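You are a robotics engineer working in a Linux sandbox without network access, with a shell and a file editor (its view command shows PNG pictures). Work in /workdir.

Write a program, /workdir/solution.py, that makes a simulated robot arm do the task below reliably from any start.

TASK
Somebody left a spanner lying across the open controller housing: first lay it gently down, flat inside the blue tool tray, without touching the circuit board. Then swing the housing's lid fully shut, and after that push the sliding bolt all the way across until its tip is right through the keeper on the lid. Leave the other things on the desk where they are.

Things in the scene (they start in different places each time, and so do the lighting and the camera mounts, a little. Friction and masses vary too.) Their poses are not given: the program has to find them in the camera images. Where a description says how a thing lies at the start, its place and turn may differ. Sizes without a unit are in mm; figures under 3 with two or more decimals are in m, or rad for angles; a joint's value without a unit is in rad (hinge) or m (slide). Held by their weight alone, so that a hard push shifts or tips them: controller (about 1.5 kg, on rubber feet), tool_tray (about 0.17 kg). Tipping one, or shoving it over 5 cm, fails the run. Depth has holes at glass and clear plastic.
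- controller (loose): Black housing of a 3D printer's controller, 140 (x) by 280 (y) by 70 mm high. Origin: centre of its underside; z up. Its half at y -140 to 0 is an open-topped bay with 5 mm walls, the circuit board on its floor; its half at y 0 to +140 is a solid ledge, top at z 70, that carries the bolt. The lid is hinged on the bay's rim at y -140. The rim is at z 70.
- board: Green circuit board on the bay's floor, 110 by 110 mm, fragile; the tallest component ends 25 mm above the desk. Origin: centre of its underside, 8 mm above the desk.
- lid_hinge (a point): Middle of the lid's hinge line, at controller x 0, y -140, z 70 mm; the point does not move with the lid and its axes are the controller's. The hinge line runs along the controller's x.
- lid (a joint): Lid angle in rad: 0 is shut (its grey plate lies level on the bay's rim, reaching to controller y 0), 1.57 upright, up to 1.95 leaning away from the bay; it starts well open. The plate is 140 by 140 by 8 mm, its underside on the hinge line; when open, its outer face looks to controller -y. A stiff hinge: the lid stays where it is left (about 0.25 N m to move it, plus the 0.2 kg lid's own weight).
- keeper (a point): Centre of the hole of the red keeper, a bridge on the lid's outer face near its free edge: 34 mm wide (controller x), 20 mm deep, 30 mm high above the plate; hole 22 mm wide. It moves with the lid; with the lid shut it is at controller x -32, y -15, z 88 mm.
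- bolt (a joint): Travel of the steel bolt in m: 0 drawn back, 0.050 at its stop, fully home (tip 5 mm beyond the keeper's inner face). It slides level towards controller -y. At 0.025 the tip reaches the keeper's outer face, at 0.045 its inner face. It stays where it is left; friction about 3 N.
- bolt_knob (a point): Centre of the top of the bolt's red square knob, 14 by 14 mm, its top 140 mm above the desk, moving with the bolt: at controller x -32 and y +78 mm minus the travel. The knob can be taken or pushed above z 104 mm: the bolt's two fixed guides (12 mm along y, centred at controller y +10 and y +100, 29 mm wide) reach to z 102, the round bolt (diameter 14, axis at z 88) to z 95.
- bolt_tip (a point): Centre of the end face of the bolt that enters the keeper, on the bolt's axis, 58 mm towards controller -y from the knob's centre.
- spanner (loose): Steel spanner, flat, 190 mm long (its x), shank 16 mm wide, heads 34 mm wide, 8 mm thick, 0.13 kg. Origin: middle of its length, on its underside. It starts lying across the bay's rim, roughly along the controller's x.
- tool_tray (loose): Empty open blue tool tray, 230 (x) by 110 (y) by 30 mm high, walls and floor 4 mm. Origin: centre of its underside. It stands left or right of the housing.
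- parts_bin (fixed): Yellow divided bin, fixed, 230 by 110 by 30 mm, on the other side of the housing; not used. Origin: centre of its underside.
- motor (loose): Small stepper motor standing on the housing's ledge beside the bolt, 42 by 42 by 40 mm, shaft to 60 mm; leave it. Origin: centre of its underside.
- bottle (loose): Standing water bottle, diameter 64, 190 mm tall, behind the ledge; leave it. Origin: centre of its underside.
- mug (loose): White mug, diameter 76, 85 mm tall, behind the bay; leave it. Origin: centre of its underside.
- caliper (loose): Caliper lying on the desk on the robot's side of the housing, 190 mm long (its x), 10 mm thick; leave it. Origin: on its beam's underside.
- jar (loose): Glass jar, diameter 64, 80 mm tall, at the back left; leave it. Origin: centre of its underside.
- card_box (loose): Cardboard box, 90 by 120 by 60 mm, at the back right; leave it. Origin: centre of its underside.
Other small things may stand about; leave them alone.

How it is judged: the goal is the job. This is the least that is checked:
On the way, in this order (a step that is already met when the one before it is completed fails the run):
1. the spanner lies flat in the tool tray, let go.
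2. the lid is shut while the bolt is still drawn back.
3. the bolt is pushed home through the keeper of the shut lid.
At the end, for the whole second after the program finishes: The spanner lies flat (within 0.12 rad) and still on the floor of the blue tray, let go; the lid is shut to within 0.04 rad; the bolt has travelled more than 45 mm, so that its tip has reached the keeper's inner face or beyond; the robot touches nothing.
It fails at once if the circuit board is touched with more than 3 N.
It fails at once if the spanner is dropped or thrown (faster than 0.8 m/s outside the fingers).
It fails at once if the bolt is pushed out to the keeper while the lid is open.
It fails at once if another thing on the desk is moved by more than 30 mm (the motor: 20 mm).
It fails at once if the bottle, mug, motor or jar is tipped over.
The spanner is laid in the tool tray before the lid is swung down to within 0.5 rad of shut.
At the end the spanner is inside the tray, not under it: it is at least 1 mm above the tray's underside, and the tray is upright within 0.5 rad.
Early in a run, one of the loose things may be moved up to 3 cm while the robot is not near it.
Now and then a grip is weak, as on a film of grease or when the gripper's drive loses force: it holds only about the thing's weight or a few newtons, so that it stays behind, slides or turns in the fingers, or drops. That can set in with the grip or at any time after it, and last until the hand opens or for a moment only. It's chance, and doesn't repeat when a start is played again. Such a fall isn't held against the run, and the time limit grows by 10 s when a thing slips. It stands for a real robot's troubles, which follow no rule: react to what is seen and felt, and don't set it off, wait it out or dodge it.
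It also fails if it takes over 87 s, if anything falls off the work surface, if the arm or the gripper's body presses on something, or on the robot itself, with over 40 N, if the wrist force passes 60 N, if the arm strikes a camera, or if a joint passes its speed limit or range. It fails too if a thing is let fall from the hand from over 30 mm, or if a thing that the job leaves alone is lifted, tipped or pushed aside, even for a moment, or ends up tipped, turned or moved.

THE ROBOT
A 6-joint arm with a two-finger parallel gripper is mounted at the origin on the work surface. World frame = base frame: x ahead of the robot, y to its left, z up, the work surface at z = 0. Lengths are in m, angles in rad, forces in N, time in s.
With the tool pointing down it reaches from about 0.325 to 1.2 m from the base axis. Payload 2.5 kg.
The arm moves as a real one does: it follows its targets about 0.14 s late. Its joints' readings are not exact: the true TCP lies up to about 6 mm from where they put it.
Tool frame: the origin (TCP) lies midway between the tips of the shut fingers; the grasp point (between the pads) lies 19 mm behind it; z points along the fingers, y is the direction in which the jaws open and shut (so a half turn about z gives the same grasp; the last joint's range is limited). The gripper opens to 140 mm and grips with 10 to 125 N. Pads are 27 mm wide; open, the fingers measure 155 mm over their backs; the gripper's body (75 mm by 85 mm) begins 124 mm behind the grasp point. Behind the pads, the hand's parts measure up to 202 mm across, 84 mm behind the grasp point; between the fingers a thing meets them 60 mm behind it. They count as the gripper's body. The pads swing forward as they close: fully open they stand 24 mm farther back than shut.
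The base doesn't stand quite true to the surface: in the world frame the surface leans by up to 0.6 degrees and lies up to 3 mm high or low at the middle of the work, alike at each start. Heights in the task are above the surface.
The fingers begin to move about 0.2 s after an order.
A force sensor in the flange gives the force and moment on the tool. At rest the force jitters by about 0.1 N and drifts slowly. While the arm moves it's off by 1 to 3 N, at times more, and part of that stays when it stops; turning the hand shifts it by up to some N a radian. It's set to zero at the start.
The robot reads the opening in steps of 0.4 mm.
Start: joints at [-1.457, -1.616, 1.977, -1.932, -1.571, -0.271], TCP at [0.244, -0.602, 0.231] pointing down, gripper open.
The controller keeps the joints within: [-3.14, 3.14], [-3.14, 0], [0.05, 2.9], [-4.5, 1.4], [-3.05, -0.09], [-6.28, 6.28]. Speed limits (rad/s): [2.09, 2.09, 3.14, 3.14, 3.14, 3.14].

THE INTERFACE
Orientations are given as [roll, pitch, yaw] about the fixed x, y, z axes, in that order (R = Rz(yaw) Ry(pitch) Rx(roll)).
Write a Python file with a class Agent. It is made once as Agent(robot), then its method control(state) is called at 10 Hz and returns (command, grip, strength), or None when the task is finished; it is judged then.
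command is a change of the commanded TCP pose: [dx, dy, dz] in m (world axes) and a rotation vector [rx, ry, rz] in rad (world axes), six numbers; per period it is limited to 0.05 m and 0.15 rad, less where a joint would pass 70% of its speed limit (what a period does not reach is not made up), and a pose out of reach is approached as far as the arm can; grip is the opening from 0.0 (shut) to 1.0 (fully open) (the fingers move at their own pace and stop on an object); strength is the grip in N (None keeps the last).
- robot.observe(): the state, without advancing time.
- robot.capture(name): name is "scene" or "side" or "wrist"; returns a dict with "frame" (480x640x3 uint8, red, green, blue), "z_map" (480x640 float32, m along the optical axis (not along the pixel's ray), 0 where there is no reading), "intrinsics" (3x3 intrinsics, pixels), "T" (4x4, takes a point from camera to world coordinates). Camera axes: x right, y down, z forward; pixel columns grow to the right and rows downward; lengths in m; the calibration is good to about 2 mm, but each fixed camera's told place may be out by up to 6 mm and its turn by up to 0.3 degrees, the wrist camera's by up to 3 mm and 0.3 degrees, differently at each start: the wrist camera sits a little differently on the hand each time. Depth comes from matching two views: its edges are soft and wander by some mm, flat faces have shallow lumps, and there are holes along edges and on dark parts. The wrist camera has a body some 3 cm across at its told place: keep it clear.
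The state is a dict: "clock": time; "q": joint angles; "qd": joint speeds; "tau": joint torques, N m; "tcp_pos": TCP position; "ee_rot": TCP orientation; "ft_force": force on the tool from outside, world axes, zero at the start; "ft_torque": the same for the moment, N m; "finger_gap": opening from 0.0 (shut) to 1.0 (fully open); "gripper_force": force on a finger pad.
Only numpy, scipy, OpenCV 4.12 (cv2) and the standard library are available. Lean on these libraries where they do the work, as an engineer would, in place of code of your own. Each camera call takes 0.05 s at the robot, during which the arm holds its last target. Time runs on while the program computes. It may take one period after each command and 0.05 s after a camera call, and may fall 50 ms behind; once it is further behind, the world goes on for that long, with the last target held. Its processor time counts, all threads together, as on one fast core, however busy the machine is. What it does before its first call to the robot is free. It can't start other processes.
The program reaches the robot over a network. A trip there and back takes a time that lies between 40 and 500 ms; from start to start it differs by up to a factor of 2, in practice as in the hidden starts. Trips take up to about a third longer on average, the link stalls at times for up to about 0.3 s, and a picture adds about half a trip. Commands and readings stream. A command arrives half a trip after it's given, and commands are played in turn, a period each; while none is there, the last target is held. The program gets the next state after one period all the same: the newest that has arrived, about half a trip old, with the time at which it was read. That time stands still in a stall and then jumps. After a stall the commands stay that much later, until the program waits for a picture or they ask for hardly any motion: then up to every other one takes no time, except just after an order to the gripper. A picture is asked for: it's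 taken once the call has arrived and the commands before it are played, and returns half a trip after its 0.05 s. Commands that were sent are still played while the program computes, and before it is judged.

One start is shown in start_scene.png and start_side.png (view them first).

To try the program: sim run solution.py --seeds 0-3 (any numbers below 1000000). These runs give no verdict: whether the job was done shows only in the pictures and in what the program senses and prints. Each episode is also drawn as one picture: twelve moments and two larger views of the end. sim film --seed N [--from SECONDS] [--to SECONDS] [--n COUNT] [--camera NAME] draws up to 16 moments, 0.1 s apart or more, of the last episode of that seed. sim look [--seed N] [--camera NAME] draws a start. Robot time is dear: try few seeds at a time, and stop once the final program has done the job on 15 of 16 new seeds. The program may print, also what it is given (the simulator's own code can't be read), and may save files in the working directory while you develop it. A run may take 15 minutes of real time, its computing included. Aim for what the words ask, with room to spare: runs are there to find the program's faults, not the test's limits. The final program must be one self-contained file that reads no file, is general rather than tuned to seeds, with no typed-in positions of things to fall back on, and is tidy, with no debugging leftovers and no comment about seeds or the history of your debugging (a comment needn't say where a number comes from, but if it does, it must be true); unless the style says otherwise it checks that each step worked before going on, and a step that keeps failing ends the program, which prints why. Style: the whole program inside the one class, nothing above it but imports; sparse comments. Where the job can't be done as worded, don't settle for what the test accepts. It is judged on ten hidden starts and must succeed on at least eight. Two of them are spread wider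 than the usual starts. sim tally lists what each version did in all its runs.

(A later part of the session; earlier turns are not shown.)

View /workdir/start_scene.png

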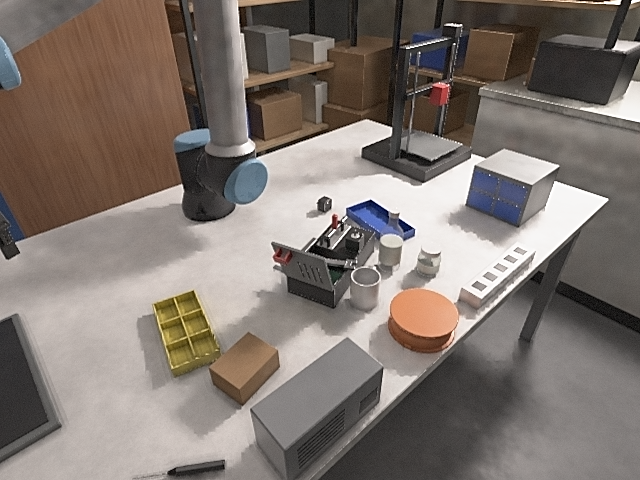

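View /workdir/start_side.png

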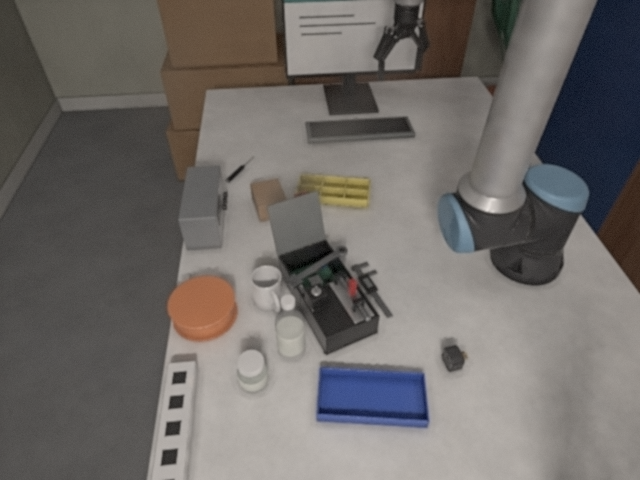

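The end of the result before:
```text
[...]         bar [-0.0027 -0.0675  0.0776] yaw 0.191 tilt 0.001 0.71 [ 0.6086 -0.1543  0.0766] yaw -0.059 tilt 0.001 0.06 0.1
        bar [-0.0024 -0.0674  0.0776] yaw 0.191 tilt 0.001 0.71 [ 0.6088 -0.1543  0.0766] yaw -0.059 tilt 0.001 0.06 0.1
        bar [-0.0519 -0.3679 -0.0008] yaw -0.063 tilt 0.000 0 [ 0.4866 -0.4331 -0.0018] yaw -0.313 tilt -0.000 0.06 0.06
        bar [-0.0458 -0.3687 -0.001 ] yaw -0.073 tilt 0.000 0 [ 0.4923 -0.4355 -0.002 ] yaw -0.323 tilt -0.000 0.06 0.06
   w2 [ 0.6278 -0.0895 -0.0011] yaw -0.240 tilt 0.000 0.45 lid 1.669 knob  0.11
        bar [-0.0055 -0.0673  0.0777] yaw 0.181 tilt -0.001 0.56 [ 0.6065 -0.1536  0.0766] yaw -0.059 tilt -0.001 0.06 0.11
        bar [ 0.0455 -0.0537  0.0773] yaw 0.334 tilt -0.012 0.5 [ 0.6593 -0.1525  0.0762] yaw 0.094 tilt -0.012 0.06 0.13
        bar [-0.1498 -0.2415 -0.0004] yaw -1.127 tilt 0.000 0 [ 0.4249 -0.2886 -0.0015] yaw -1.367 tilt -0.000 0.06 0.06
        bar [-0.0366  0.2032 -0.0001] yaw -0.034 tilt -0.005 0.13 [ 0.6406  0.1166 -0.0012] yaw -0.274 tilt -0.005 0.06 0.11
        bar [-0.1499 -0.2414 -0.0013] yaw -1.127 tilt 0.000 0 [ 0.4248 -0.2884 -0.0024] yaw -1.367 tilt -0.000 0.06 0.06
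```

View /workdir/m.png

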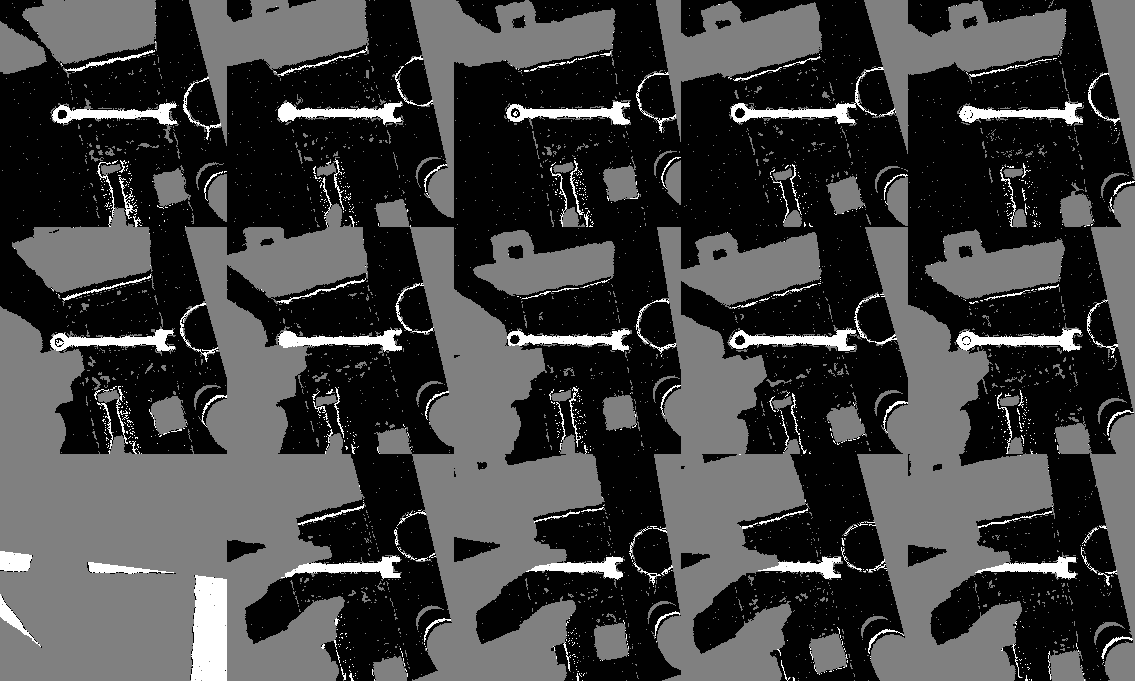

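```bash
cd /workdir; cat > solution.py <<'E'
from itertools import product
from types import SimpleNamespace

import cv2
import numpy as np
from scipy.spatial.transform import Rotation


class Agent:
    """Lays the spanner in the tray, shuts the lid and slides the bolt home.

    Poses are 4x4 frames with z up, the hand's too: origin at the TCP, jaws along y, camera towards +x.
    The steps are generators that yield one command per period.
    """

    PERIOD = 0.1
    TRAVEL_HEIGHT = 0.26
    NEAREST_REACH = 0.34
    JAW_SPAN, PAD_THICKNESS, GRIP_FORCE = 0.140, 0.0075, 60.0
    GRASP_GAP, GRASP_DEPTH = 0.040, 0.010

    RIM = 0.070
    HINGE = np.array([0.0, -0.140, RIM])
    LID_LENGTH, LID_THICKNESS, LID_WIDEST = 0.140, 0.008, 1.95
    KNOB = np.array([-0.032, 0.078, 0.140])
    KNOB_WIDTH, BOLT_STROKE = 0.014, 0.050
    BOARD_TOP = 0.025
    SHANK_WIDTH, SPANNER_THICKNESS = 0.016, 0.008
    TRAY_RIM = 0.030

    # Outlines are rectangles (x0, x1, y0, y1, weight); later ones paint over earlier ones.
    OPEN_HOUSING = [(-.09, .09, -.13, .16, -1), (-.07, .07, -.13, .14, 1), (-.05, .05, .02, .12, .3),
                    (-.065, .065, -.13, 0, -1), (-.05, .05, -.13, -.02, -.3)]
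    SHUT_HOUSING = [(-.09, .09, -.16, .16, -1), (-.07, .07, -.14, .14, 1), (-.05, .05, -.12, .12, .1)]
    KNOB_SPOT = [(-.042, -.022, .068, .088, 1)]
    OPEN_KEEPER_SPOT = [(-.047, -.017, -.2, -.16, 1)]
    TRAY = [(-.135, .135, -.075, .075, -1), (-.115, .115, -.055, .055, 1), (-.095, .095, -.035, .035, .3)]
    SPANNER = [(-.107, .107, -.018, .018, -1), (-.107, -.05, -.027, .027, -1), (.05, .107, -.027, .027, -1),
               (-.065, .065, -.008, .008, 1), (-.095, -.061, -.017, .017, 1), (.061, .095, -.017, .017, 1),
               (-.095, -.07, -.008, .008, 0), (.07, .095, -.008, .008, 0)]

    def __init__(self, robot):
        cv2.setNumThreads(1)
        self.robot = robot
        self.state = self.target = self.housing = self.tray = None
        self.tall_things = np.empty((0, 3))
        self.gap = self.JAW_SPAN
        self.steps = self.job()

    def control(self, state):
        self.state = state
        try:
            command = next(self.steps, None)
        except RuntimeError as reason:
            print(f"Stopped: {reason}")
            return None
        return None if command is None else (command, self.gap / self.JAW_SPAN, self.GRIP_FORCE)

    # The job

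    def job(self):
        self.target = self.hand()
        yield from self.survey()
        yield from self.stow_spanner()
        yield from self.shut_lid()
        yield from self.slide_bolt()
        print("Done: spanner in the tray, lid shut, bolt home.")

    def survey(self):
        for _ in range(3):
            views = [self.look("scene"), self.look("side")]
            self.housing, self.tray = self.spot_housing(views), self.spot_tray(views)
            if self.housing is not None and self.tray is not None:
                return
            yield from self.hold(3)
        raise RuntimeError("the fixed cameras do not show the housing and the tray")

    def stow_spanner(self):
        view = yield from self.inspect_housing(self.OPEN_HOUSING)
        self.tall_things = view.cloud[view.cloud[:, 2] > 0.09]
        spanner, last_seen = self.find_spanner(view), self.housing
        for attempt in range(6):
            if spanner is None:
                spanner, view = yield from self.search_spanner(last_seen)
            if self.lies_in_tray(spanner):
                return
            if attempt == 5:
                raise RuntimeError("the spanner could not be laid flat in the tray")
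            last_seen = spanner
            if (yield from self.pick(spanner, view)):
                last_seen = yield from self.place()
            spanner = None

    def search_spanner(self, last_seen):
        spots = [last_seen, self.housing, self.tray, self.shifted(last_seen, x=0.14), self.shifted(last_seen, x=-0.14)]
        for spot in spots:
            view = yield from self.look_down(spot)
            tray = self.fit_tray(view)
            self.tray = self.tray if tray is None else tray
            spanner = self.find_spanner(view)
            if spanner is not None:
                return spanner, view
        raise RuntimeError("the spanner is nowhere to be seen")

    def lies_in_tray(self, spanner):
        x, y, z = self.to_local(self.tray, self.to_world(spanner, [[-0.09, 0, 0], [0.09, 0, 0]])).T
        return all(abs(x) < 0.115) and all(abs(y) < 0.055) and all(abs(z - self.SPANNER_THICKNESS) < 0.005)

    def pick(self, spanner, view):
        grasp, gap = self.plan_grasp(spanner, view.cloud)
        self.gap = gap
        hover = self.shifted(grasp, z=0.075)
        yield from self.travel(self.at_height(hover, self.TRAVEL_HEIGHT), settle=False)
        yield from self.move(hover)
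        yield from self.set_jaws(gap)
        again, score = self.fit_spanner(self.look("wrist"), spanner)
        if score < 0.35 or np.linalg.norm(self.to_local(spanner, again[:3, 3]) * [0.4, 1, 1]) > 0.006:
            print("The spanner is not where it was seen; looking again.")
            return False
        yield from self.move(self.shifted(grasp, z=0.008), 0.1)
        if (yield from self.feel(-grasp[:3, 2], 0.008, 4.0)):
            yield from self.move(self.shifted(self.target, z=0.002))
        grasp = self.target
        yield from self.set_jaws(0.0)
        if self.holding():
            yield from self.move(self.at_height(grasp, grasp[2, 3] + 0.02), 0.04)
            held = self.held_spanner(self.look("wrist")) if self.holding() else None
            if held is not None and held[2, 3] > 0.003 and abs(held[2, 0] - (np.linalg.inv(grasp) @ spanner)[2, 0]) < 0.12:
                return True
            if self.holding():
                yield from self.feel(np.array([0, 0, -1.0]), 0.02, 2.5, 0.003)
        print("The spanner did not come up firmly; taking it again.")
        yield from self.set_jaws(gap)
        yield from self.move(self.shifted(self.target, z=0.075), settle=False)
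        return False

    def place(self):
        """Carries the spanner to the tray and sets it down; returns where to look for it."""
        yield from self.travel(self.viewpoint(self.tray), 0.2, until=self.dropped)
        held = tray = None
        for _ in range(3):
            if self.holding() and (held is None or tray is None):
                view = self.look("wrist")
                held, tray = self.held_spanner(view), self.fit_tray(view)
                yield from self.hold(1)
        if self.holding():
            if held is None or tray is None:
                raise RuntimeError("the tray or the spanner in the hand cannot be made out")
            self.tray = tray
            goal = self.plan_set_down(held)
            yield from self.move(self.at_height(goal, self.TRAVEL_HEIGHT), 0.2, until=self.dropped, settle=False)
            yield from self.move(self.at_height(goal, goal[2, 3] + 0.007), 0.15, until=self.dropped)
        if not self.holding():
            print("The spanner slipped out of the hand; looking for it.")
            return self.frame(self.target[:3, 3], self.heading(self.target))
        if not (yield from self.feel(np.array([0, 0, -1.0]), 0.016, 4.0)):
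            print("The tray's floor was not felt.")
        yield from self.set_jaws(self.GRASP_GAP)
        return self.tray

    def shut_lid(self):
        view = yield from self.inspect_housing(self.OPEN_HOUSING)
        for _ in range(3):
            start = self.lid_push_pose(self.LID_WIDEST + 0.12)
            self.gap = 0.0
            yield from self.travel(self.at_height(start, self.TRAVEL_HEIGHT))
            yield from self.set_jaws(0.0)
            yield from self.move(start)
            angles = np.interp(self.ease(4.0), [0, 1], [self.LID_WIDEST + 0.12, 0.07])
            if (yield from self.follow(map(self.lid_push_pose, angles), until=self.pressing(15.0))):
                yield from self.settle()
                yield from self.feel(-self.housing[:3, 2], 0.016, 7.0)
            view = yield from self.inspect_housing(self.SHUT_HOUSING)
            if self.lid_is_shut(view):
                self.knob = self.knob_position(view)
                return
            print("The lid is not shut; pushing again.")
        raise RuntimeError("the lid does not shut")

    def lid_push_pose(self, angle):
        """Shut fingers against the lid's outer face, beside the keeper."""
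        radius = 0.108
        if angle > np.pi / 2:
            y, z = self.LID_LENGTH * np.cos(angle), radius
        else:
            y, z = radius * np.cos(angle), radius * np.sin(angle) + self.LID_THICKNESS * np.cos(angle)
        y -= self.LID_THICKNESS * np.sin(angle) + self.PAD_THICKNESS
        return self.shifted(self.housing, *(self.HINGE + [0.018, y, z]))

    def slide_bolt(self):
        home = self.KNOB[1] - self.BOLT_STROKE
        for _ in range(3):
            x, y, _ = self.knob
            start = self.shifted(self.housing, x, y + self.KNOB_WIDTH / 2 + self.PAD_THICKNESS + 0.009, 0.118)
            ahead = -self.housing[:3, 1]
            self.gap = 0.0
            yield from self.travel(self.at_height(start, self.TRAVEL_HEIGHT))
            yield from self.set_jaws(0.0)
            yield from self.move(start, 0.15)
            rest = yield from self.resting_force()
            if not (yield from self.feel(ahead, y - home + 0.003, 8.0, 0.007, rest)):
                yield from self.feel(ahead, 0.014, 8.0, rest=rest)
            yield from self.move(self.shifted(self.target, y=0.006))
            view = yield from self.inspect_housing(self.SHUT_HOUSING)
            self.knob = self.knob_position(view)
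            if self.knob[1] < home + 0.003 and self.lid_is_shut(view):
                return
            print("The bolt is not home; pushing again.")
        raise RuntimeError("the bolt does not go home")

    def inspect_housing(self, outline):
        for _ in range(3):
            view = yield from self.look_down(self.shifted(self.housing, x=0.01, y=-0.03))
            housing = self.fit_housing(view, outline)
            if housing is not None:
                self.housing = housing
                return view
        raise RuntimeError("the wrist camera does not show the housing")

    # Planning

    def plan_grasp(self, spanner, cloud):
        """Hand pose and opening on the shank with the most room, as near the middle as possible."""
        cloud = np.vstack([cloud, self.tall_things])
        cloud = cloud[np.linalg.norm(cloud[:, :2] - spanner[:2, 3], axis=1) < 0.2]
        slope = np.arcsin(spanner[2, 0])
        slope = 0.0 if abs(slope) < 0.03 else np.clip(slope, -0.6, 0.6)
        options = []
        for along, gap, lean in product((0, 0.015, -0.015, 0.03, -0.03), (self.GRASP_GAP, 0.028), (1, 0)):
            top = self.frame(self.to_world(spanner, [along, 0, 0]), self.heading(spanner), -slope * lean)
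            grasp = self.shifted(top, z=-self.GRASP_DEPTH)
            x, y, z = self.to_local(self.housing, grasp[:3, 3])
            if abs(x) < 0.07 and -0.14 < y < 0 and z < self.BOARD_TOP + 0.006 + 0.014 * abs(slope):
                continue
            cost = abs(along) * 100 + (self.GRASP_GAP - gap) * 100 + abs(slope) * (1 - lean) * 20
            options.append((self.crowding(grasp, gap, cloud), cost, grasp, gap))
        if not options or min(o[0] for o in options) > 60:
            raise RuntimeError("there is no room for the fingers around the spanner")
        return min(options, key=lambda o: o[0] + o[1])[2:]

    def plan_set_down(self, held):
        """Hand pose that lays the held spanner level on the tray's floor."""
        pitch = np.clip(np.arcsin(held[2, 0]), -0.7, 0.7)
        options = []
        for across in (0, 0.01, -0.01, 0.02, -0.02):
            goal = self.frame([0, 0, 0], self.heading(self.tray), pitch)
            centre = self.to_world(self.tray, [0, across, self.SPANNER_THICKNESS])
            goal[:3, 3] = centre - goal[:3, :3] @ held[:3, 3]
            goal[2, 3] = max(goal[2, 3], self.tray[2, 3] + 0.014 * abs(np.sin(pitch)))
            options.append((self.crowding(goal, self.GRASP_GAP + 0.01, self.tall_things) + abs(across) * 100, goal))
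        return min(options, key=lambda o: o[0])[1]

    def crowding(self, pose, gap, cloud):
        """How many points the hand would sweep through on its way down to the pose."""
        x, y, z = abs(self.to_local(pose, cloud) * [1, 1, 0]).T
        z = self.to_local(pose, cloud)[:, 2]
        width = np.interp(z, [0.058, 0.082, 0.155], [gap / 2 + 0.011, gap / 2 + 0.036, 0.068])
        depth = np.interp(z, [0.058, 0.065, 0.13, 0.14], [0.016, 0.023, 0.023, 0.042])
        between_pads = (y < gap / 2 - 0.002) & (z < 0.055)
        return np.count_nonzero((z > 0.005) & (x < depth) & (y < width) & ~between_pads)

    # Motion

    def hand(self):
        pose = self.frame(self.state["tcp_pos"], 0)
        pose[:3, :3] = Rotation.from_euler("xyz", self.state["ee_rot"]).as_matrix() * [1, -1, -1]
        return pose

    def holding(self):
        return abs(self.state["finger_gap"] * self.JAW_SPAN - self.SHANK_WIDTH) < 0.01

    def dropped(self):
        return not self.holding()

    def pressing(self, limit):
        rest = self.state["ft_force"]
        return lambda: np.linalg.norm(self.state["ft_force"] - rest) > limit

    @staticmethod
    def difference(start, goal):
        return np.r_[goal[:3, 3] - start[:3, 3], Rotation.from_matrix(goal[:3, :3] @ start[:3, :3].T).as_rotvec()]

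    def step_to(self, pose):
        command = self.difference(self.target, pose)
        self.target = pose
        return command

    def hold(self, periods):
        for _ in range(periods):
            yield np.zeros(6)

    def ease(self, seconds):
        periods = max(int(np.ceil(seconds / self.PERIOD)), 1)
        return (1 - np.cos(np.pi * np.arange(1, periods + 1) / periods)) / 2

    def follow(self, poses, until=None):
        for pose in poses:
            if until and until():
                return False
            yield self.step_to(pose)
        return True

    def settle(self):
        deadline = self.state["clock"] + 2.0
        while np.linalg.norm(self.difference(self.hand(), self.target) * [1, 1, 1, .2, .2, .2]) > 0.0008:
            if self.state["clock"] > deadline:
                raise RuntimeError("the arm does not reach its target")
            yield from self.hold(1)

    def move(self, goal, speed=0.28, until=None, settle=True):
        start = self.target
        shift, turn = np.split(self.difference(start, goal), 2)
        distance = np.linalg.norm(shift)
        nearest = min(self.NEAREST_REACH, np.hypot(*start[:2, 3]), np.hypot(*goal[:2, 3]))

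        def between(share):
            pose = self.frame(start[:3, 3] + share * shift, 0)
            pose[:3, :3] = Rotation.from_rotvec(share * turn).as_matrix() @ start[:3, :3]
            pose[:2, 3] *= max(1, nearest / np.hypot(*pose[:2, 3]))
            return pose

        seconds = max(distance / speed, np.sqrt(distance / speed), np.linalg.norm(turn) / 0.8)
        yield from self.follow(map(between, self.ease(seconds)), until)
        if settle:
            yield from self.settle()

    def travel(self, goal, speed=0.28, until=None, settle=True):
        if self.target[2, 3] < self.TRAVEL_HEIGHT - 0.001:
            yield from self.move(self.at_height(self.target, self.TRAVEL_HEIGHT), speed, until, settle=False)
        yield from self.move(goal, speed, until, settle)

    def viewpoint(self, spot):
        pose = self.at_height(self.shifted(self.frame(spot[:3, 3], self.heading(spot)), x=-0.065), self.TRAVEL_HEIGHT)
        pose[:2, 3] *= max(1, self.NEAREST_REACH / np.hypot(*pose[:2, 3]))
        return pose

    def look_down(self, spot):
        yield from self.travel(self.at_height(self.target, self.TRAVEL_HEIGHT), settle=False)
        self.gap = self.JAW_SPAN
        yield from self.move(self.viewpoint(spot))
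        yield from self.set_jaws(self.JAW_SPAN)
        return self.look("wrist")

    def set_jaws(self, gap):
        self.gap = gap
        deadline = self.state["clock"] + 2.0
        pressed = 0
        while abs(self.state["finger_gap"] * self.JAW_SPAN - gap) > 0.002 and pressed < 2:
            if self.state["clock"] > deadline:
                return
            yield from self.hold(1)
            pressed += gap == 0 and self.state["gripper_force"] > 0.6 * self.GRIP_FORCE

    def resting_force(self):
        readings = []
        for _ in range(3):
            yield from self.hold(1)
            readings.append(self.state["ft_force"])
        return np.mean(readings, 0)

    def feel(self, direction, distance, limit, lead=0.0015, rest=None):
        """Creeps on until it meets the force limit (True) or the distance is used up (False).

        The target never leads the measured pose by more than `lead`, which bounds the force whatever the delay.
        """
        if rest is None:
            rest = yield from self.resting_force()
        start = self.target
        deadline = self.state["clock"] + 2.0 + distance / lead
        sent = 0.0
        while self.state["clock"] < deadline:
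            done = (self.state["tcp_pos"] - start[:3, 3]) @ direction
            touched = (rest - self.state["ft_force"]) @ direction > limit
            if not touched and done > distance - 0.0004:
                return False
            sent = done if touched else max(sent, min(distance, done + lead, sent + lead / 3))
            pose = start.copy()
            pose[:3, 3] += sent * direction
            yield self.step_to(pose)
            if touched:
                return True
        return True

    # Geometry

    @staticmethod
    def frame(origin, yaw, pitch=0.0):
        pose = np.eye(4)
        pose[:3, :3] = Rotation.from_euler("xyz", [0, pitch, yaw]).as_matrix()
        pose[:3, 3] = origin
        return pose

    def shifted(self, pose, x=0.0, y=0.0, z=0.0):
        return pose @ self.frame([x, y, z], 0)

    @staticmethod
    def at_height(pose, height):
        pose = pose.copy()
        pose[2, 3] = height
        return pose

    @staticmethod
    def heading(pose):
        return np.arctan2(pose[1, 0], pose[0, 0])

    @staticmethod
    def to_world(pose, points):
        return np.asarray(points) @ pose[:3, :3].T + pose[:3, 3]

    @staticmethod
    def to_local(pose, points):
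        return (np.asarray(points) - pose[:3, 3]) @ pose[:3, :3]

    # Vision

    def look(self, camera):
        shot = self.robot.capture(camera)
        depth, lens, pose = shot["z_map"], shot["intrinsics"], shot["T"]
        rows, cols = np.indices(depth.shape, np.float32)
        points = cv2.transform(cv2.merge([cols * depth, rows * depth, depth]),
                               np.c_[pose[:3, :3] @ np.linalg.inv(lens), pose[:3, 3]])
        x, y, z = cv2.split(cv2.transform(points, np.linalg.inv(self.hand())[:3]))
        own = (depth > 0) & (z > -0.006) & (abs(x) < np.where(z < 0.055, 0.018, 0.045)) & (abs(y) < 0.11)
        valid = (depth > 0) & (cv2.dilate(own.astype(np.uint8), np.ones((13, 13), np.uint8)) == 0)
        hue, saturation, value = cv2.split(cv2.cvtColor(cv2.blur(shot["frame"], (3, 3)), cv2.COLOR_RGB2HSV))
        bright = np.percentile(value[::8, ::8], 80)
        return SimpleNamespace(
            lens=lens, pose=pose, points=points, valid=valid, cloud=points[::2, ::2][valid[::2, ::2]],
            red=valid & ((hue < 8) | (hue > 170)) & (saturation > 90) & (value > 40),
            blue=valid & (hue > 100) & (hue < 126) & (saturation > 80) & (value > 25),
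            steel=valid & (saturation < 70) & (value > 0.42 * bright),
            plain=(saturation < 80) | (value < 0.35 * bright))

    @staticmethod
    def section(view, plane, reach, cell, colour):
        """For the rays through a square grid on the plane: validity, colour mask and height of what they hit."""
        n = round(reach / cell)
        grid = np.array([[cell, 0, -n * cell], [0, cell, -n * cell], [0, 0, 0], [0, 0, 1]])
        warp = view.lens @ (np.linalg.inv(view.pose) @ plane)[:3] @ grid
        height = cv2.transform(view.points, np.linalg.inv(plane)[2:3])
        valid, colour, height = (cv2.warpPerspective(image, warp, (2 * n + 1, 2 * n + 1),
                                                     flags=cv2.INTER_NEAREST | cv2.WARP_INVERSE_MAP)
                                 for image in (view.valid.view(np.uint8), colour.view(np.uint8), height))
        return valid > 0, colour > 0, height

    @staticmethod
    def raster(points, values, reach, cell, empty):
        n = round(reach / cell)
        index = np.rint(points[:, :2] / cell).astype(int) + n
        inside = ((index >= 0) & (index <= 2 * n)).all(1)
        image = np.full((2 * n + 1, 2 * n + 1), empty, np.float32)
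        np.maximum.at(image, (index[inside, 1], index[inside, 0]), values[inside].astype(np.float32))
        return image

    def match(self, plane, layers, cell, span):
        """Best pose on the plane, turned by at most `span`, of outlines on grids of +1/0/-1 evidence."""
        half = int(max(np.hypot(max(-r[0], r[1]), max(-r[2], r[3])) for _, rs in layers for r in rs) / cell) + 1
        axis = np.arange(-half, half + 1) * cell
        pairs = []
        for evidence, outline in layers:
            template = np.zeros((len(axis), len(axis)), np.float32)
            for x0, x1, y0, y1, weight in outline:
                cover = np.outer(*(np.clip(np.minimum(axis - low, high - axis) / cell + 0.5, 0, 1)
                                   for low, high in ((y0, y1), (x0, x1))))
                template += cover * (weight - template)
            pairs.append((evidence.astype(np.float32), template / abs(template).sum()))

        def fit(yaw):
            turn = cv2.getRotationMatrix2D((half, half), -np.degrees(yaw), 1)
            scores = sum(cv2.filter2D(evidence, -1, cv2.warpAffine(template, turn, template.shape),
                                      borderType=cv2.BORDER_CONSTANT) for evidence, template in pairs)
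            _, best, _, spot = cv2.minMaxLoc(scores)
            return best, yaw, *(np.array(spot) - len(scores) // 2) * cell

        rough = max(map(fit, np.arange(-span, span + 0.01, 0.07)))[1]
        score, yaw, x, y = max(map(fit, rough + np.arange(-0.04, 0.045, 0.01)))
        return plane @ self.frame([x, y, 0], yaw), score

    def rim_evidence(self, view, plane, reach, cell, below):
        valid, plain, height = self.section(view, plane, reach, cell, view.plain)
        return (valid & (height < 0.015)) * np.where(plain & (height > -below), 1, -1)

    def tray_evidence(self, view, plane, reach, cell):
        valid, blue, height = self.section(view, plane, reach, cell, view.blue)
        return (valid & (height < 0.02) & (height > -0.05)) * np.where(blue, 1, -1)

    def spot_housing(self, views):
        plane, reach, cell = self.frame([0.55, 0, self.RIM], 0), 0.55, 0.005
        layers = [(np.mean([self.rim_evidence(v, plane, reach, cell, 0.015) for v in views], 0), self.OPEN_HOUSING)]
        red = self.to_local(plane, np.vstack([v.points[v.red] for v in views]))
        for low, high, outline in ((0.03, 0.08, self.KNOB_SPOT), (0.09, 0.16, self.OPEN_KEEPER_SPOT)):
            part = red[(red[:, 2] > low) & (red[:, 2] < high)]
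            spots = self.raster(part, np.full(len(part), 0.3), reach, cell, 0)
            layers.append((cv2.dilate(spots, np.ones((7, 7), np.uint8)), outline))
        rim, score = self.match(plane, layers, cell, 1.4)
        return self.shifted(rim, z=-self.RIM) if score > 0.55 else None

    def spot_tray(self, views):
        plane, reach, cell = self.frame([0.55, 0, self.TRAY_RIM], 0), 0.75, 0.006
        blue = np.mean([self.tray_evidence(v, plane, reach, cell) for v in views], 0)
        rim, score = self.match(plane, [(blue, self.TRAY)], cell, np.pi / 2)
        return self.shifted(rim, z=-self.TRAY_RIM) if score > 0.3 else None

    def fit_housing(self, view, outline):
        plane = self.shifted(self.housing, z=self.RIM)
        rim, score = self.match(plane, [(self.rim_evidence(view, plane, 0.24, 0.002, 0.025), outline)], 0.002, 0.28)
        x, y, z = self.to_local(rim, view.cloud).T
        ledge = z[(x > 0) & (x < 0.06) & (y > 0.01) & (y < 0.13) & (abs(z) < 0.012)]
        return self.shifted(rim, z=np.median(ledge) - self.RIM) if score > 0.4 and len(ledge) > 100 else None

    def fit_tray(self, view):
        """The tray's pose, its origin on the inner floor."""
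        plane = self.at_height(self.tray, self.TRAY_RIM)
        rim, score = self.match(plane, [(self.tray_evidence(view, plane, 0.22, 0.002), self.TRAY)], 0.002, 0.35)
        x, y, z = self.to_local(rim, view.points[view.blue]).T
        floor = z[(abs(x) < 0.095) & (abs(y) < 0.04) & (z < 0)]
        return self.shifted(rim, z=np.median(floor)) if score > 0.5 and len(floor) > 300 else None

    def lid_is_shut(self, view):
        x, y, z = self.to_local(self.housing, view.cloud).T
        edge = z[(x > 0) & (x < 0.06) & (y > -0.035) & (y < -0.01)]
        return len(edge) > 50 and abs(np.median(edge) - self.RIM - self.LID_THICKNESS) < 0.002

    def knob_position(self, view):
        red = self.to_local(self.housing, view.points[view.red])
        top = red[(abs(red - self.KNOB + [0, self.BOLT_STROKE / 2, 0]) < [0.025, 0.05, 0.006]).all(1)]
        if len(top) < 30:
            raise RuntimeError("the bolt's knob cannot be seen")
        return np.percentile(top, [5, 95], axis=0).mean(0)

    def find_spanner(self, view):
        """Frame on the middle of the spanner's upper face, wherever and however it lies."""
        fits = []
        for bar in self.steel_bars(view):
            fits.append(self.fit_spanner(view, bar))
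            if fits[-1][1] > 0.7:
                break
        spanner, score = max(fits, key=lambda f: f[1], default=(None, 0))
        return spanner if score > 0.52 else None

    def held_spanner(self, view):
        """The spanner's pose in the hand's frame."""
        spanner, score = self.fit_spanner(view, self.shifted(self.hand(), x=0.02, z=self.GRASP_DEPTH))
        held = np.linalg.inv(self.hand()) @ spanner
        return held if score > 0.2 and np.linalg.norm(held[:3, 3]) < 0.06 else None

    def steel_bars(self, view):
        """Frames on the likeliest raised steel strips of the shank's width."""
        reach, cell = 0.33, 0.002
        level = self.frame([*view.pose[:2, 3], 0], 0)
        points = self.to_local(level, view.points[view.valid])
        not_steel, unseen = -0.5, -1.0
        top = self.raster(points, np.where(view.steel[view.valid], points[:, 2], not_steel), reach, cell, unseen)
        top = cv2.medianBlur(top, 3)
        n = len(top) // 2
        found = []
        for yaw in np.arange(-np.pi / 2, np.pi / 2, np.pi / 40):
            turned = cv2.warpAffine(top, cv2.getRotationMatrix2D((n, n), np.degrees(yaw), 1), top.shape,
                                    flags=cv2.INTER_NEAREST, borderValue=unseen)
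            crest = cv2.erode(turned, np.ones((5, 1), np.uint8))
            flank = np.maximum(np.roll(turned, 7, 0), np.roll(turned, -7, 0))
            ridge = (crest > not_steel) & (flank > unseen) & (crest - flank > 0.004) & (turned - crest < 0.004)
            scores = cv2.blur(ridge.astype(np.float32), (55, 3))
            for _ in range(3):
                _, best, _, (col, row) = cv2.minMaxLoc(scores)
                cv2.circle(scores, (col, row), 25, 0, -1)
                near = np.s_[row, max(col - 27, 0):col + 28]
                if best > 0.25 and ridge[near].any():
                    height = np.median(turned[near][ridge[near]])
                    found.append((best, self.shifted(self.frame(level[:3, 3], yaw), (col - n) * cell, (row - n) * cell, height)))
        bars = []
        for _, bar in sorted(found, key=lambda f: -f[0]):
            if all(np.linalg.norm(bar[:2, 3] - other[:2, 3]) > 0.04 for other in bars):
                bars.append(bar)
        return bars[:5]

    def fit_spanner(self, view, guess):
        points = view.points[view.steel]
        for _ in range(2):
            level = self.frame(guess[:3, 3], self.heading(guess))
            x, y, z = self.to_local(level, points).T
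            strip = (abs(x) < 0.055) & (abs(y) < 0.004) & (abs(z) < 0.008 + abs(x))
            if strip.sum() < 100:
                return guess, 0
            millimetres = np.c_[x[strip], z[strip]].astype(np.float32) * 1000
            run, rise, x0, z0 = cv2.fitLine(millimetres, cv2.DIST_WELSCH, 0, 0.01, 0.01).ravel()
            plane = level @ self.frame([x0 / 1000, 0, z0 / 1000], 0, -np.arctan(rise / run))
            valid, steel, height = self.section(view, plane, 0.17, 0.0015, view.steel)
            evidence = (valid & (height < 0.02)) * np.where(steel & (abs(height) < 0.0045), 1, -1)
            guess, score = self.match(plane, [(evidence, self.SPANNER)], 0.0015, 0.07)
        return guess, score
E
cat > devtail.py <<'E'


import pickle, os, time, traceback
Base = Agent
FAULT = '@FAULT@'
class Rec:
    def __init__(s, r, a): s.r=r; s.a=a
    def observe(s): return s.r.observe()
    def capture(s, n):
        c=s.r.capture(n); s.a.shots.append((n,c,dict(s.a.state),s.a.housing,s.a.tray)); return c
class Agent(Base):
    def __init__(s, robot):
        s.shots=[]; s.log=[]; s.lines=[]
        np.set_printoptions(precision=4,suppress=True,linewidth=200)
        super().__init__(Rec(robot,s))
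    def say(s,*a): print(f"{s.state['clock']:5.1f}",*a)
    def ps(s,T): return None if T is None else f"{T[:3,3]} yaw {s.heading(T):.3f} tilt {T[2,0]:.3f}"
    def control(s, st):
        try: out=super().control(st)
        except Exception:
            print(traceback.format_exc()); out=None
        out=s.fault(out)
        s.log.append((dict(st),s.target[:3,3].copy(),s.gap,getattr(s,'phase','')))
        if out is None:
            name=f"data/r_@TAG@_{int(abs(s.shots[0][1]['T'][0,3])*1e6)%100000:05d}.pkl"
            pickle.dump(dict(shots=s.shots,log=s.log),open(name,'wb')); s.say(name)
        return out
    def fault(s,out): return out
    def match(s,*a):
        r=super().match(*a); s.sc=round(r[1],2); return r
    def spot_housing(s,v):
        r=super().spot_housing(v); s.say('spot housing',s.ps(r),s.sc); return r
    def spot_tray(s,v):
        r=super().spot_tray(v); s.say('spot tray',s.ps(r),s.sc); return r
    def fit_housing(s,*a):
        r=super().fit_housing(*a); s.say('housing',s.ps(r),s.sc); return r
    def fit_tray(s,*a):
        r=super().fit_tray(*a); s.say('tray',s.ps(r),s.sc); return r
    def fit_spanner(s,*a):
        r=super().fit_spanner(*a); s.say('  sp',s.ps(r[0]),round(r[1],2)); return r
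    def held_spanner(s,*a):
        r=super().held_spanner(*a); s.say('held',s.ps(r),'gap',round(s.state['finger_gap']*140,1),'F',round(s.state['gripper_force'],1)); return r
    def lies_in_tray(s,sp):
        r=super().lies_in_tray(sp); s.say('in tray',r,s.ps(np.linalg.inv(s.tray)@sp)); return r
    def knob_position(s,v):
        r=super().knob_position(v); s.say('knob',r); return r
    def lid_is_shut(s,v):
        x,y,z=s.to_local(s.housing,v.cloud).T
        e=z[(x>0)&(x<0.06)&(y>-0.035)&(y<-0.01)]
        r=super().lid_is_shut(v); s.say('lid',r,np.median(e).round(4)); return r
    def feel(s,d,dist,*a,**k):
        p=s.target[:3,3].copy(); s.phase='feel'; f0=s.state['ft_force']; n=len(s.log)
        r=yield from super().feel(d,dist,*a,**k); s.phase=''
        s.say('feel',r,f"{(s.target[:3,3]-p)@d*1000:.1f} of {dist*1000:.1f}",'F',round((f0-s.state['ft_force'])@d,1)); return r
#@EXTRA@
E
cat > mk.sh <<'E'
#!/bin/bash
# usage: mk.sh TAG [extra file]
(cat solution.py; sed "s/@TAG@/$1/" devtail.py; [ -n "$2" ] && cat $2) > dev.py; true
E
chmod +x mk.sh; ./mk.sh a; sim run dev.py --seeds 0-1
```

```text
seed 0: ran (48.03 s, 1.36 s of it while the program computed)
  peaks (forces smoothed over 0.04 s; joint_speed as a share of its limit): {'wrist_N': 27.43, 'joint_speed': 0.37}
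  printed:
      0.0 spot housing [ 0.445 -0.04  -0.   ] yaw -0.240 tilt 0.000 0.87
      0.0 spot tray [ 0.412 -0.444 -0.   ] yaw 0.109 tilt 0.000 0.65
      3.8 housing [ 0.4425 -0.0332 -0.001 ] yaw -0.300 tilt 0.000 0.72
      3.8   sp [ 0.4122 -0.0895  0.076 ] yaw -0.079 tilt 0.002 0.74
      3.8 in tray False [0.0388 0.3524 0.076 ] yaw -0.188 tilt 0.002
      5.5   sp [ 0.4138 -0.0896  0.0766] yaw -0.079 tilt 0.003 0.72
      8.9 feel False 8.0 of 8.0 F 0.2
     10.4   sp [ 0.4189 -0.093   0.0963] yaw -0.049 tilt -0.001 0.46
     10.4 held [ 0.007  -0.003   0.0108] yaw 0.030 tilt -0.001 gap 12.2 F 60.0
     13.9   sp [ 0.354  -0.4531  0.2704] yaw 0.139 tilt -0.004 0.46
     13.9 held [ 0.0064 -0.003   0.0106] yaw 0.030 tilt -0.004 gap 12.2 F 60.0
     13.9 tray [ 0.4118 -0.4601  0.0018] yaw 0.069 tilt 0.000 0.68
     18.8 feel True 6.8 of 16.0 F 13.7
     21.2 tray [ 0.4119 -0.4621  0.002 ] yaw 0.069 tilt 0.000 0.81
     21.2   sp [ 0.4461 -0.6439  0.0166] yaw 0.030 tilt 0.002 0.65
     21.2   sp [ 0.4076 -0.4572  0.0099] yaw 0.069 tilt 0.008 0.88
     21.2 in tray True [-0.004   0.0052  0.0079] yaw -0.001 tilt 0.008
     23.6 housing [ 0.4425 -0.0332 -0.0011] yaw -0.300 tilt 0.000 0.83
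     33.1 feel True 8.6 of 16.0 F 20.7
     35.0 housing [ 0.4425 -0.0332 -0.0012] yaw -0.300 tilt 0.000 0.91
     35.0 lid True 0.0774
     35.0 knob [-0.0311  0.0753  0.1382]
     40.3 feel False 50.3 of 50.3 F 3.7
     44.1 feel False 14.0 of 14.0 F 3.0
     46.5 housing [ 0.4402 -0.0409 -0.0011] yaw -0.290 tilt 0.000 0.93
     46.5 knob [-0.0312  0.0275  0.1375]
     46.5 lid True 0.0773
    Done: spanner in the tray, lid shut, bolt home.
     46.5 data/r_a_17310.pkl
seed 1: ran (46.55 s, 1.2 s of it while the program computed)
  peaks (forces smoothed over 0.04 s; joint_speed as a share of its limit): {'wrist_N': 27.89, 'joint_speed': 0.37}
  printed:
      0.0 spot housing [ 0.455 -0.035  0.   ] yaw -0.220 tilt 0.000 1.06
      0.0 spot tray [ 0.568 -0.438  0.   ] yaw 0.139 tilt 0.000 0.68
      3.8 housing [ 0.4446 -0.045  -0.0011] yaw -0.230 tilt 0.000 0.73
      3.8   sp [ 0.4195 -0.1037  0.0764] yaw -0.030 tilt 0.001 0.71
      3.8 in tray False [-0.1007  0.3516  0.0764] yaw -0.169 tilt 0.001
      5.6   sp [ 0.4239 -0.1054  0.0768] yaw -0.030 tilt 0.002 0.66
      9.0 feel False 8.0 of 8.0 F 0.7
     10.5   sp [ 0.4249 -0.1039  0.0963] yaw -0.010 tilt 0.003 0.45
     10.5 held [ 0.0055 -0.      0.0102] yaw 0.020 tilt 0.003 gap 11.8 F 60.3
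     13.7   sp [ 0.5074 -0.4462  0.2696] yaw 0.159 tilt 0.009 0.44
     13.7 held [0.0039 0.     0.0097] yaw 0.020 tilt 0.010 gap 11.8 F 60.3
     13.7 tray [ 0.5733 -0.4473  0.0037] yaw 0.119 tilt 0.000 0.63
     18.7 feel True 7.4 of 16.0 F 13.0
     21.0 tray [ 0.5733 -0.4473  0.0038] yaw 0.119 tilt 0.000 0.78
     21.0   sp [ 0.57   -0.4462  0.0115] yaw 0.127 tilt -0.003 0.89
     21.0 in tray True [-0.0032  0.0015  0.0077] yaw 0.008 tilt -0.003
     23.2 housing [ 0.4446 -0.045  -0.001 ] yaw -0.230 tilt 0.000 0.83
     31.9 feel True 8.7 of 16.0 F 23.1
     33.8 housing [ 0.4446 -0.045  -0.001 ] yaw -0.230 tilt 0.000 0.92
     33.8 lid True 0.0775
     33.8 knob [-0.0305  0.0745  0.1378]
     38.9 feel False 49.5 of 49.5 F 3.2
     42.8 feel False 14.0 of 14.0 F 3.5
     45.0 housing [ 0.4432 -0.0508 -0.001 ] yaw -0.230 tilt 0.000 0.93
     45.0 knob [-0.0309  0.0277  0.1376]
     45.0 lid True 0.0775
    Done: spanner in the tray, lid shut, bolt home.
     45.0 data/r_a_20478.pkl
seed 0 drawn, picture: /workdir/pics/film_8_0.png
seed 1 drawn, picture: /workdir/pics/film_8_1.png
2 run
```

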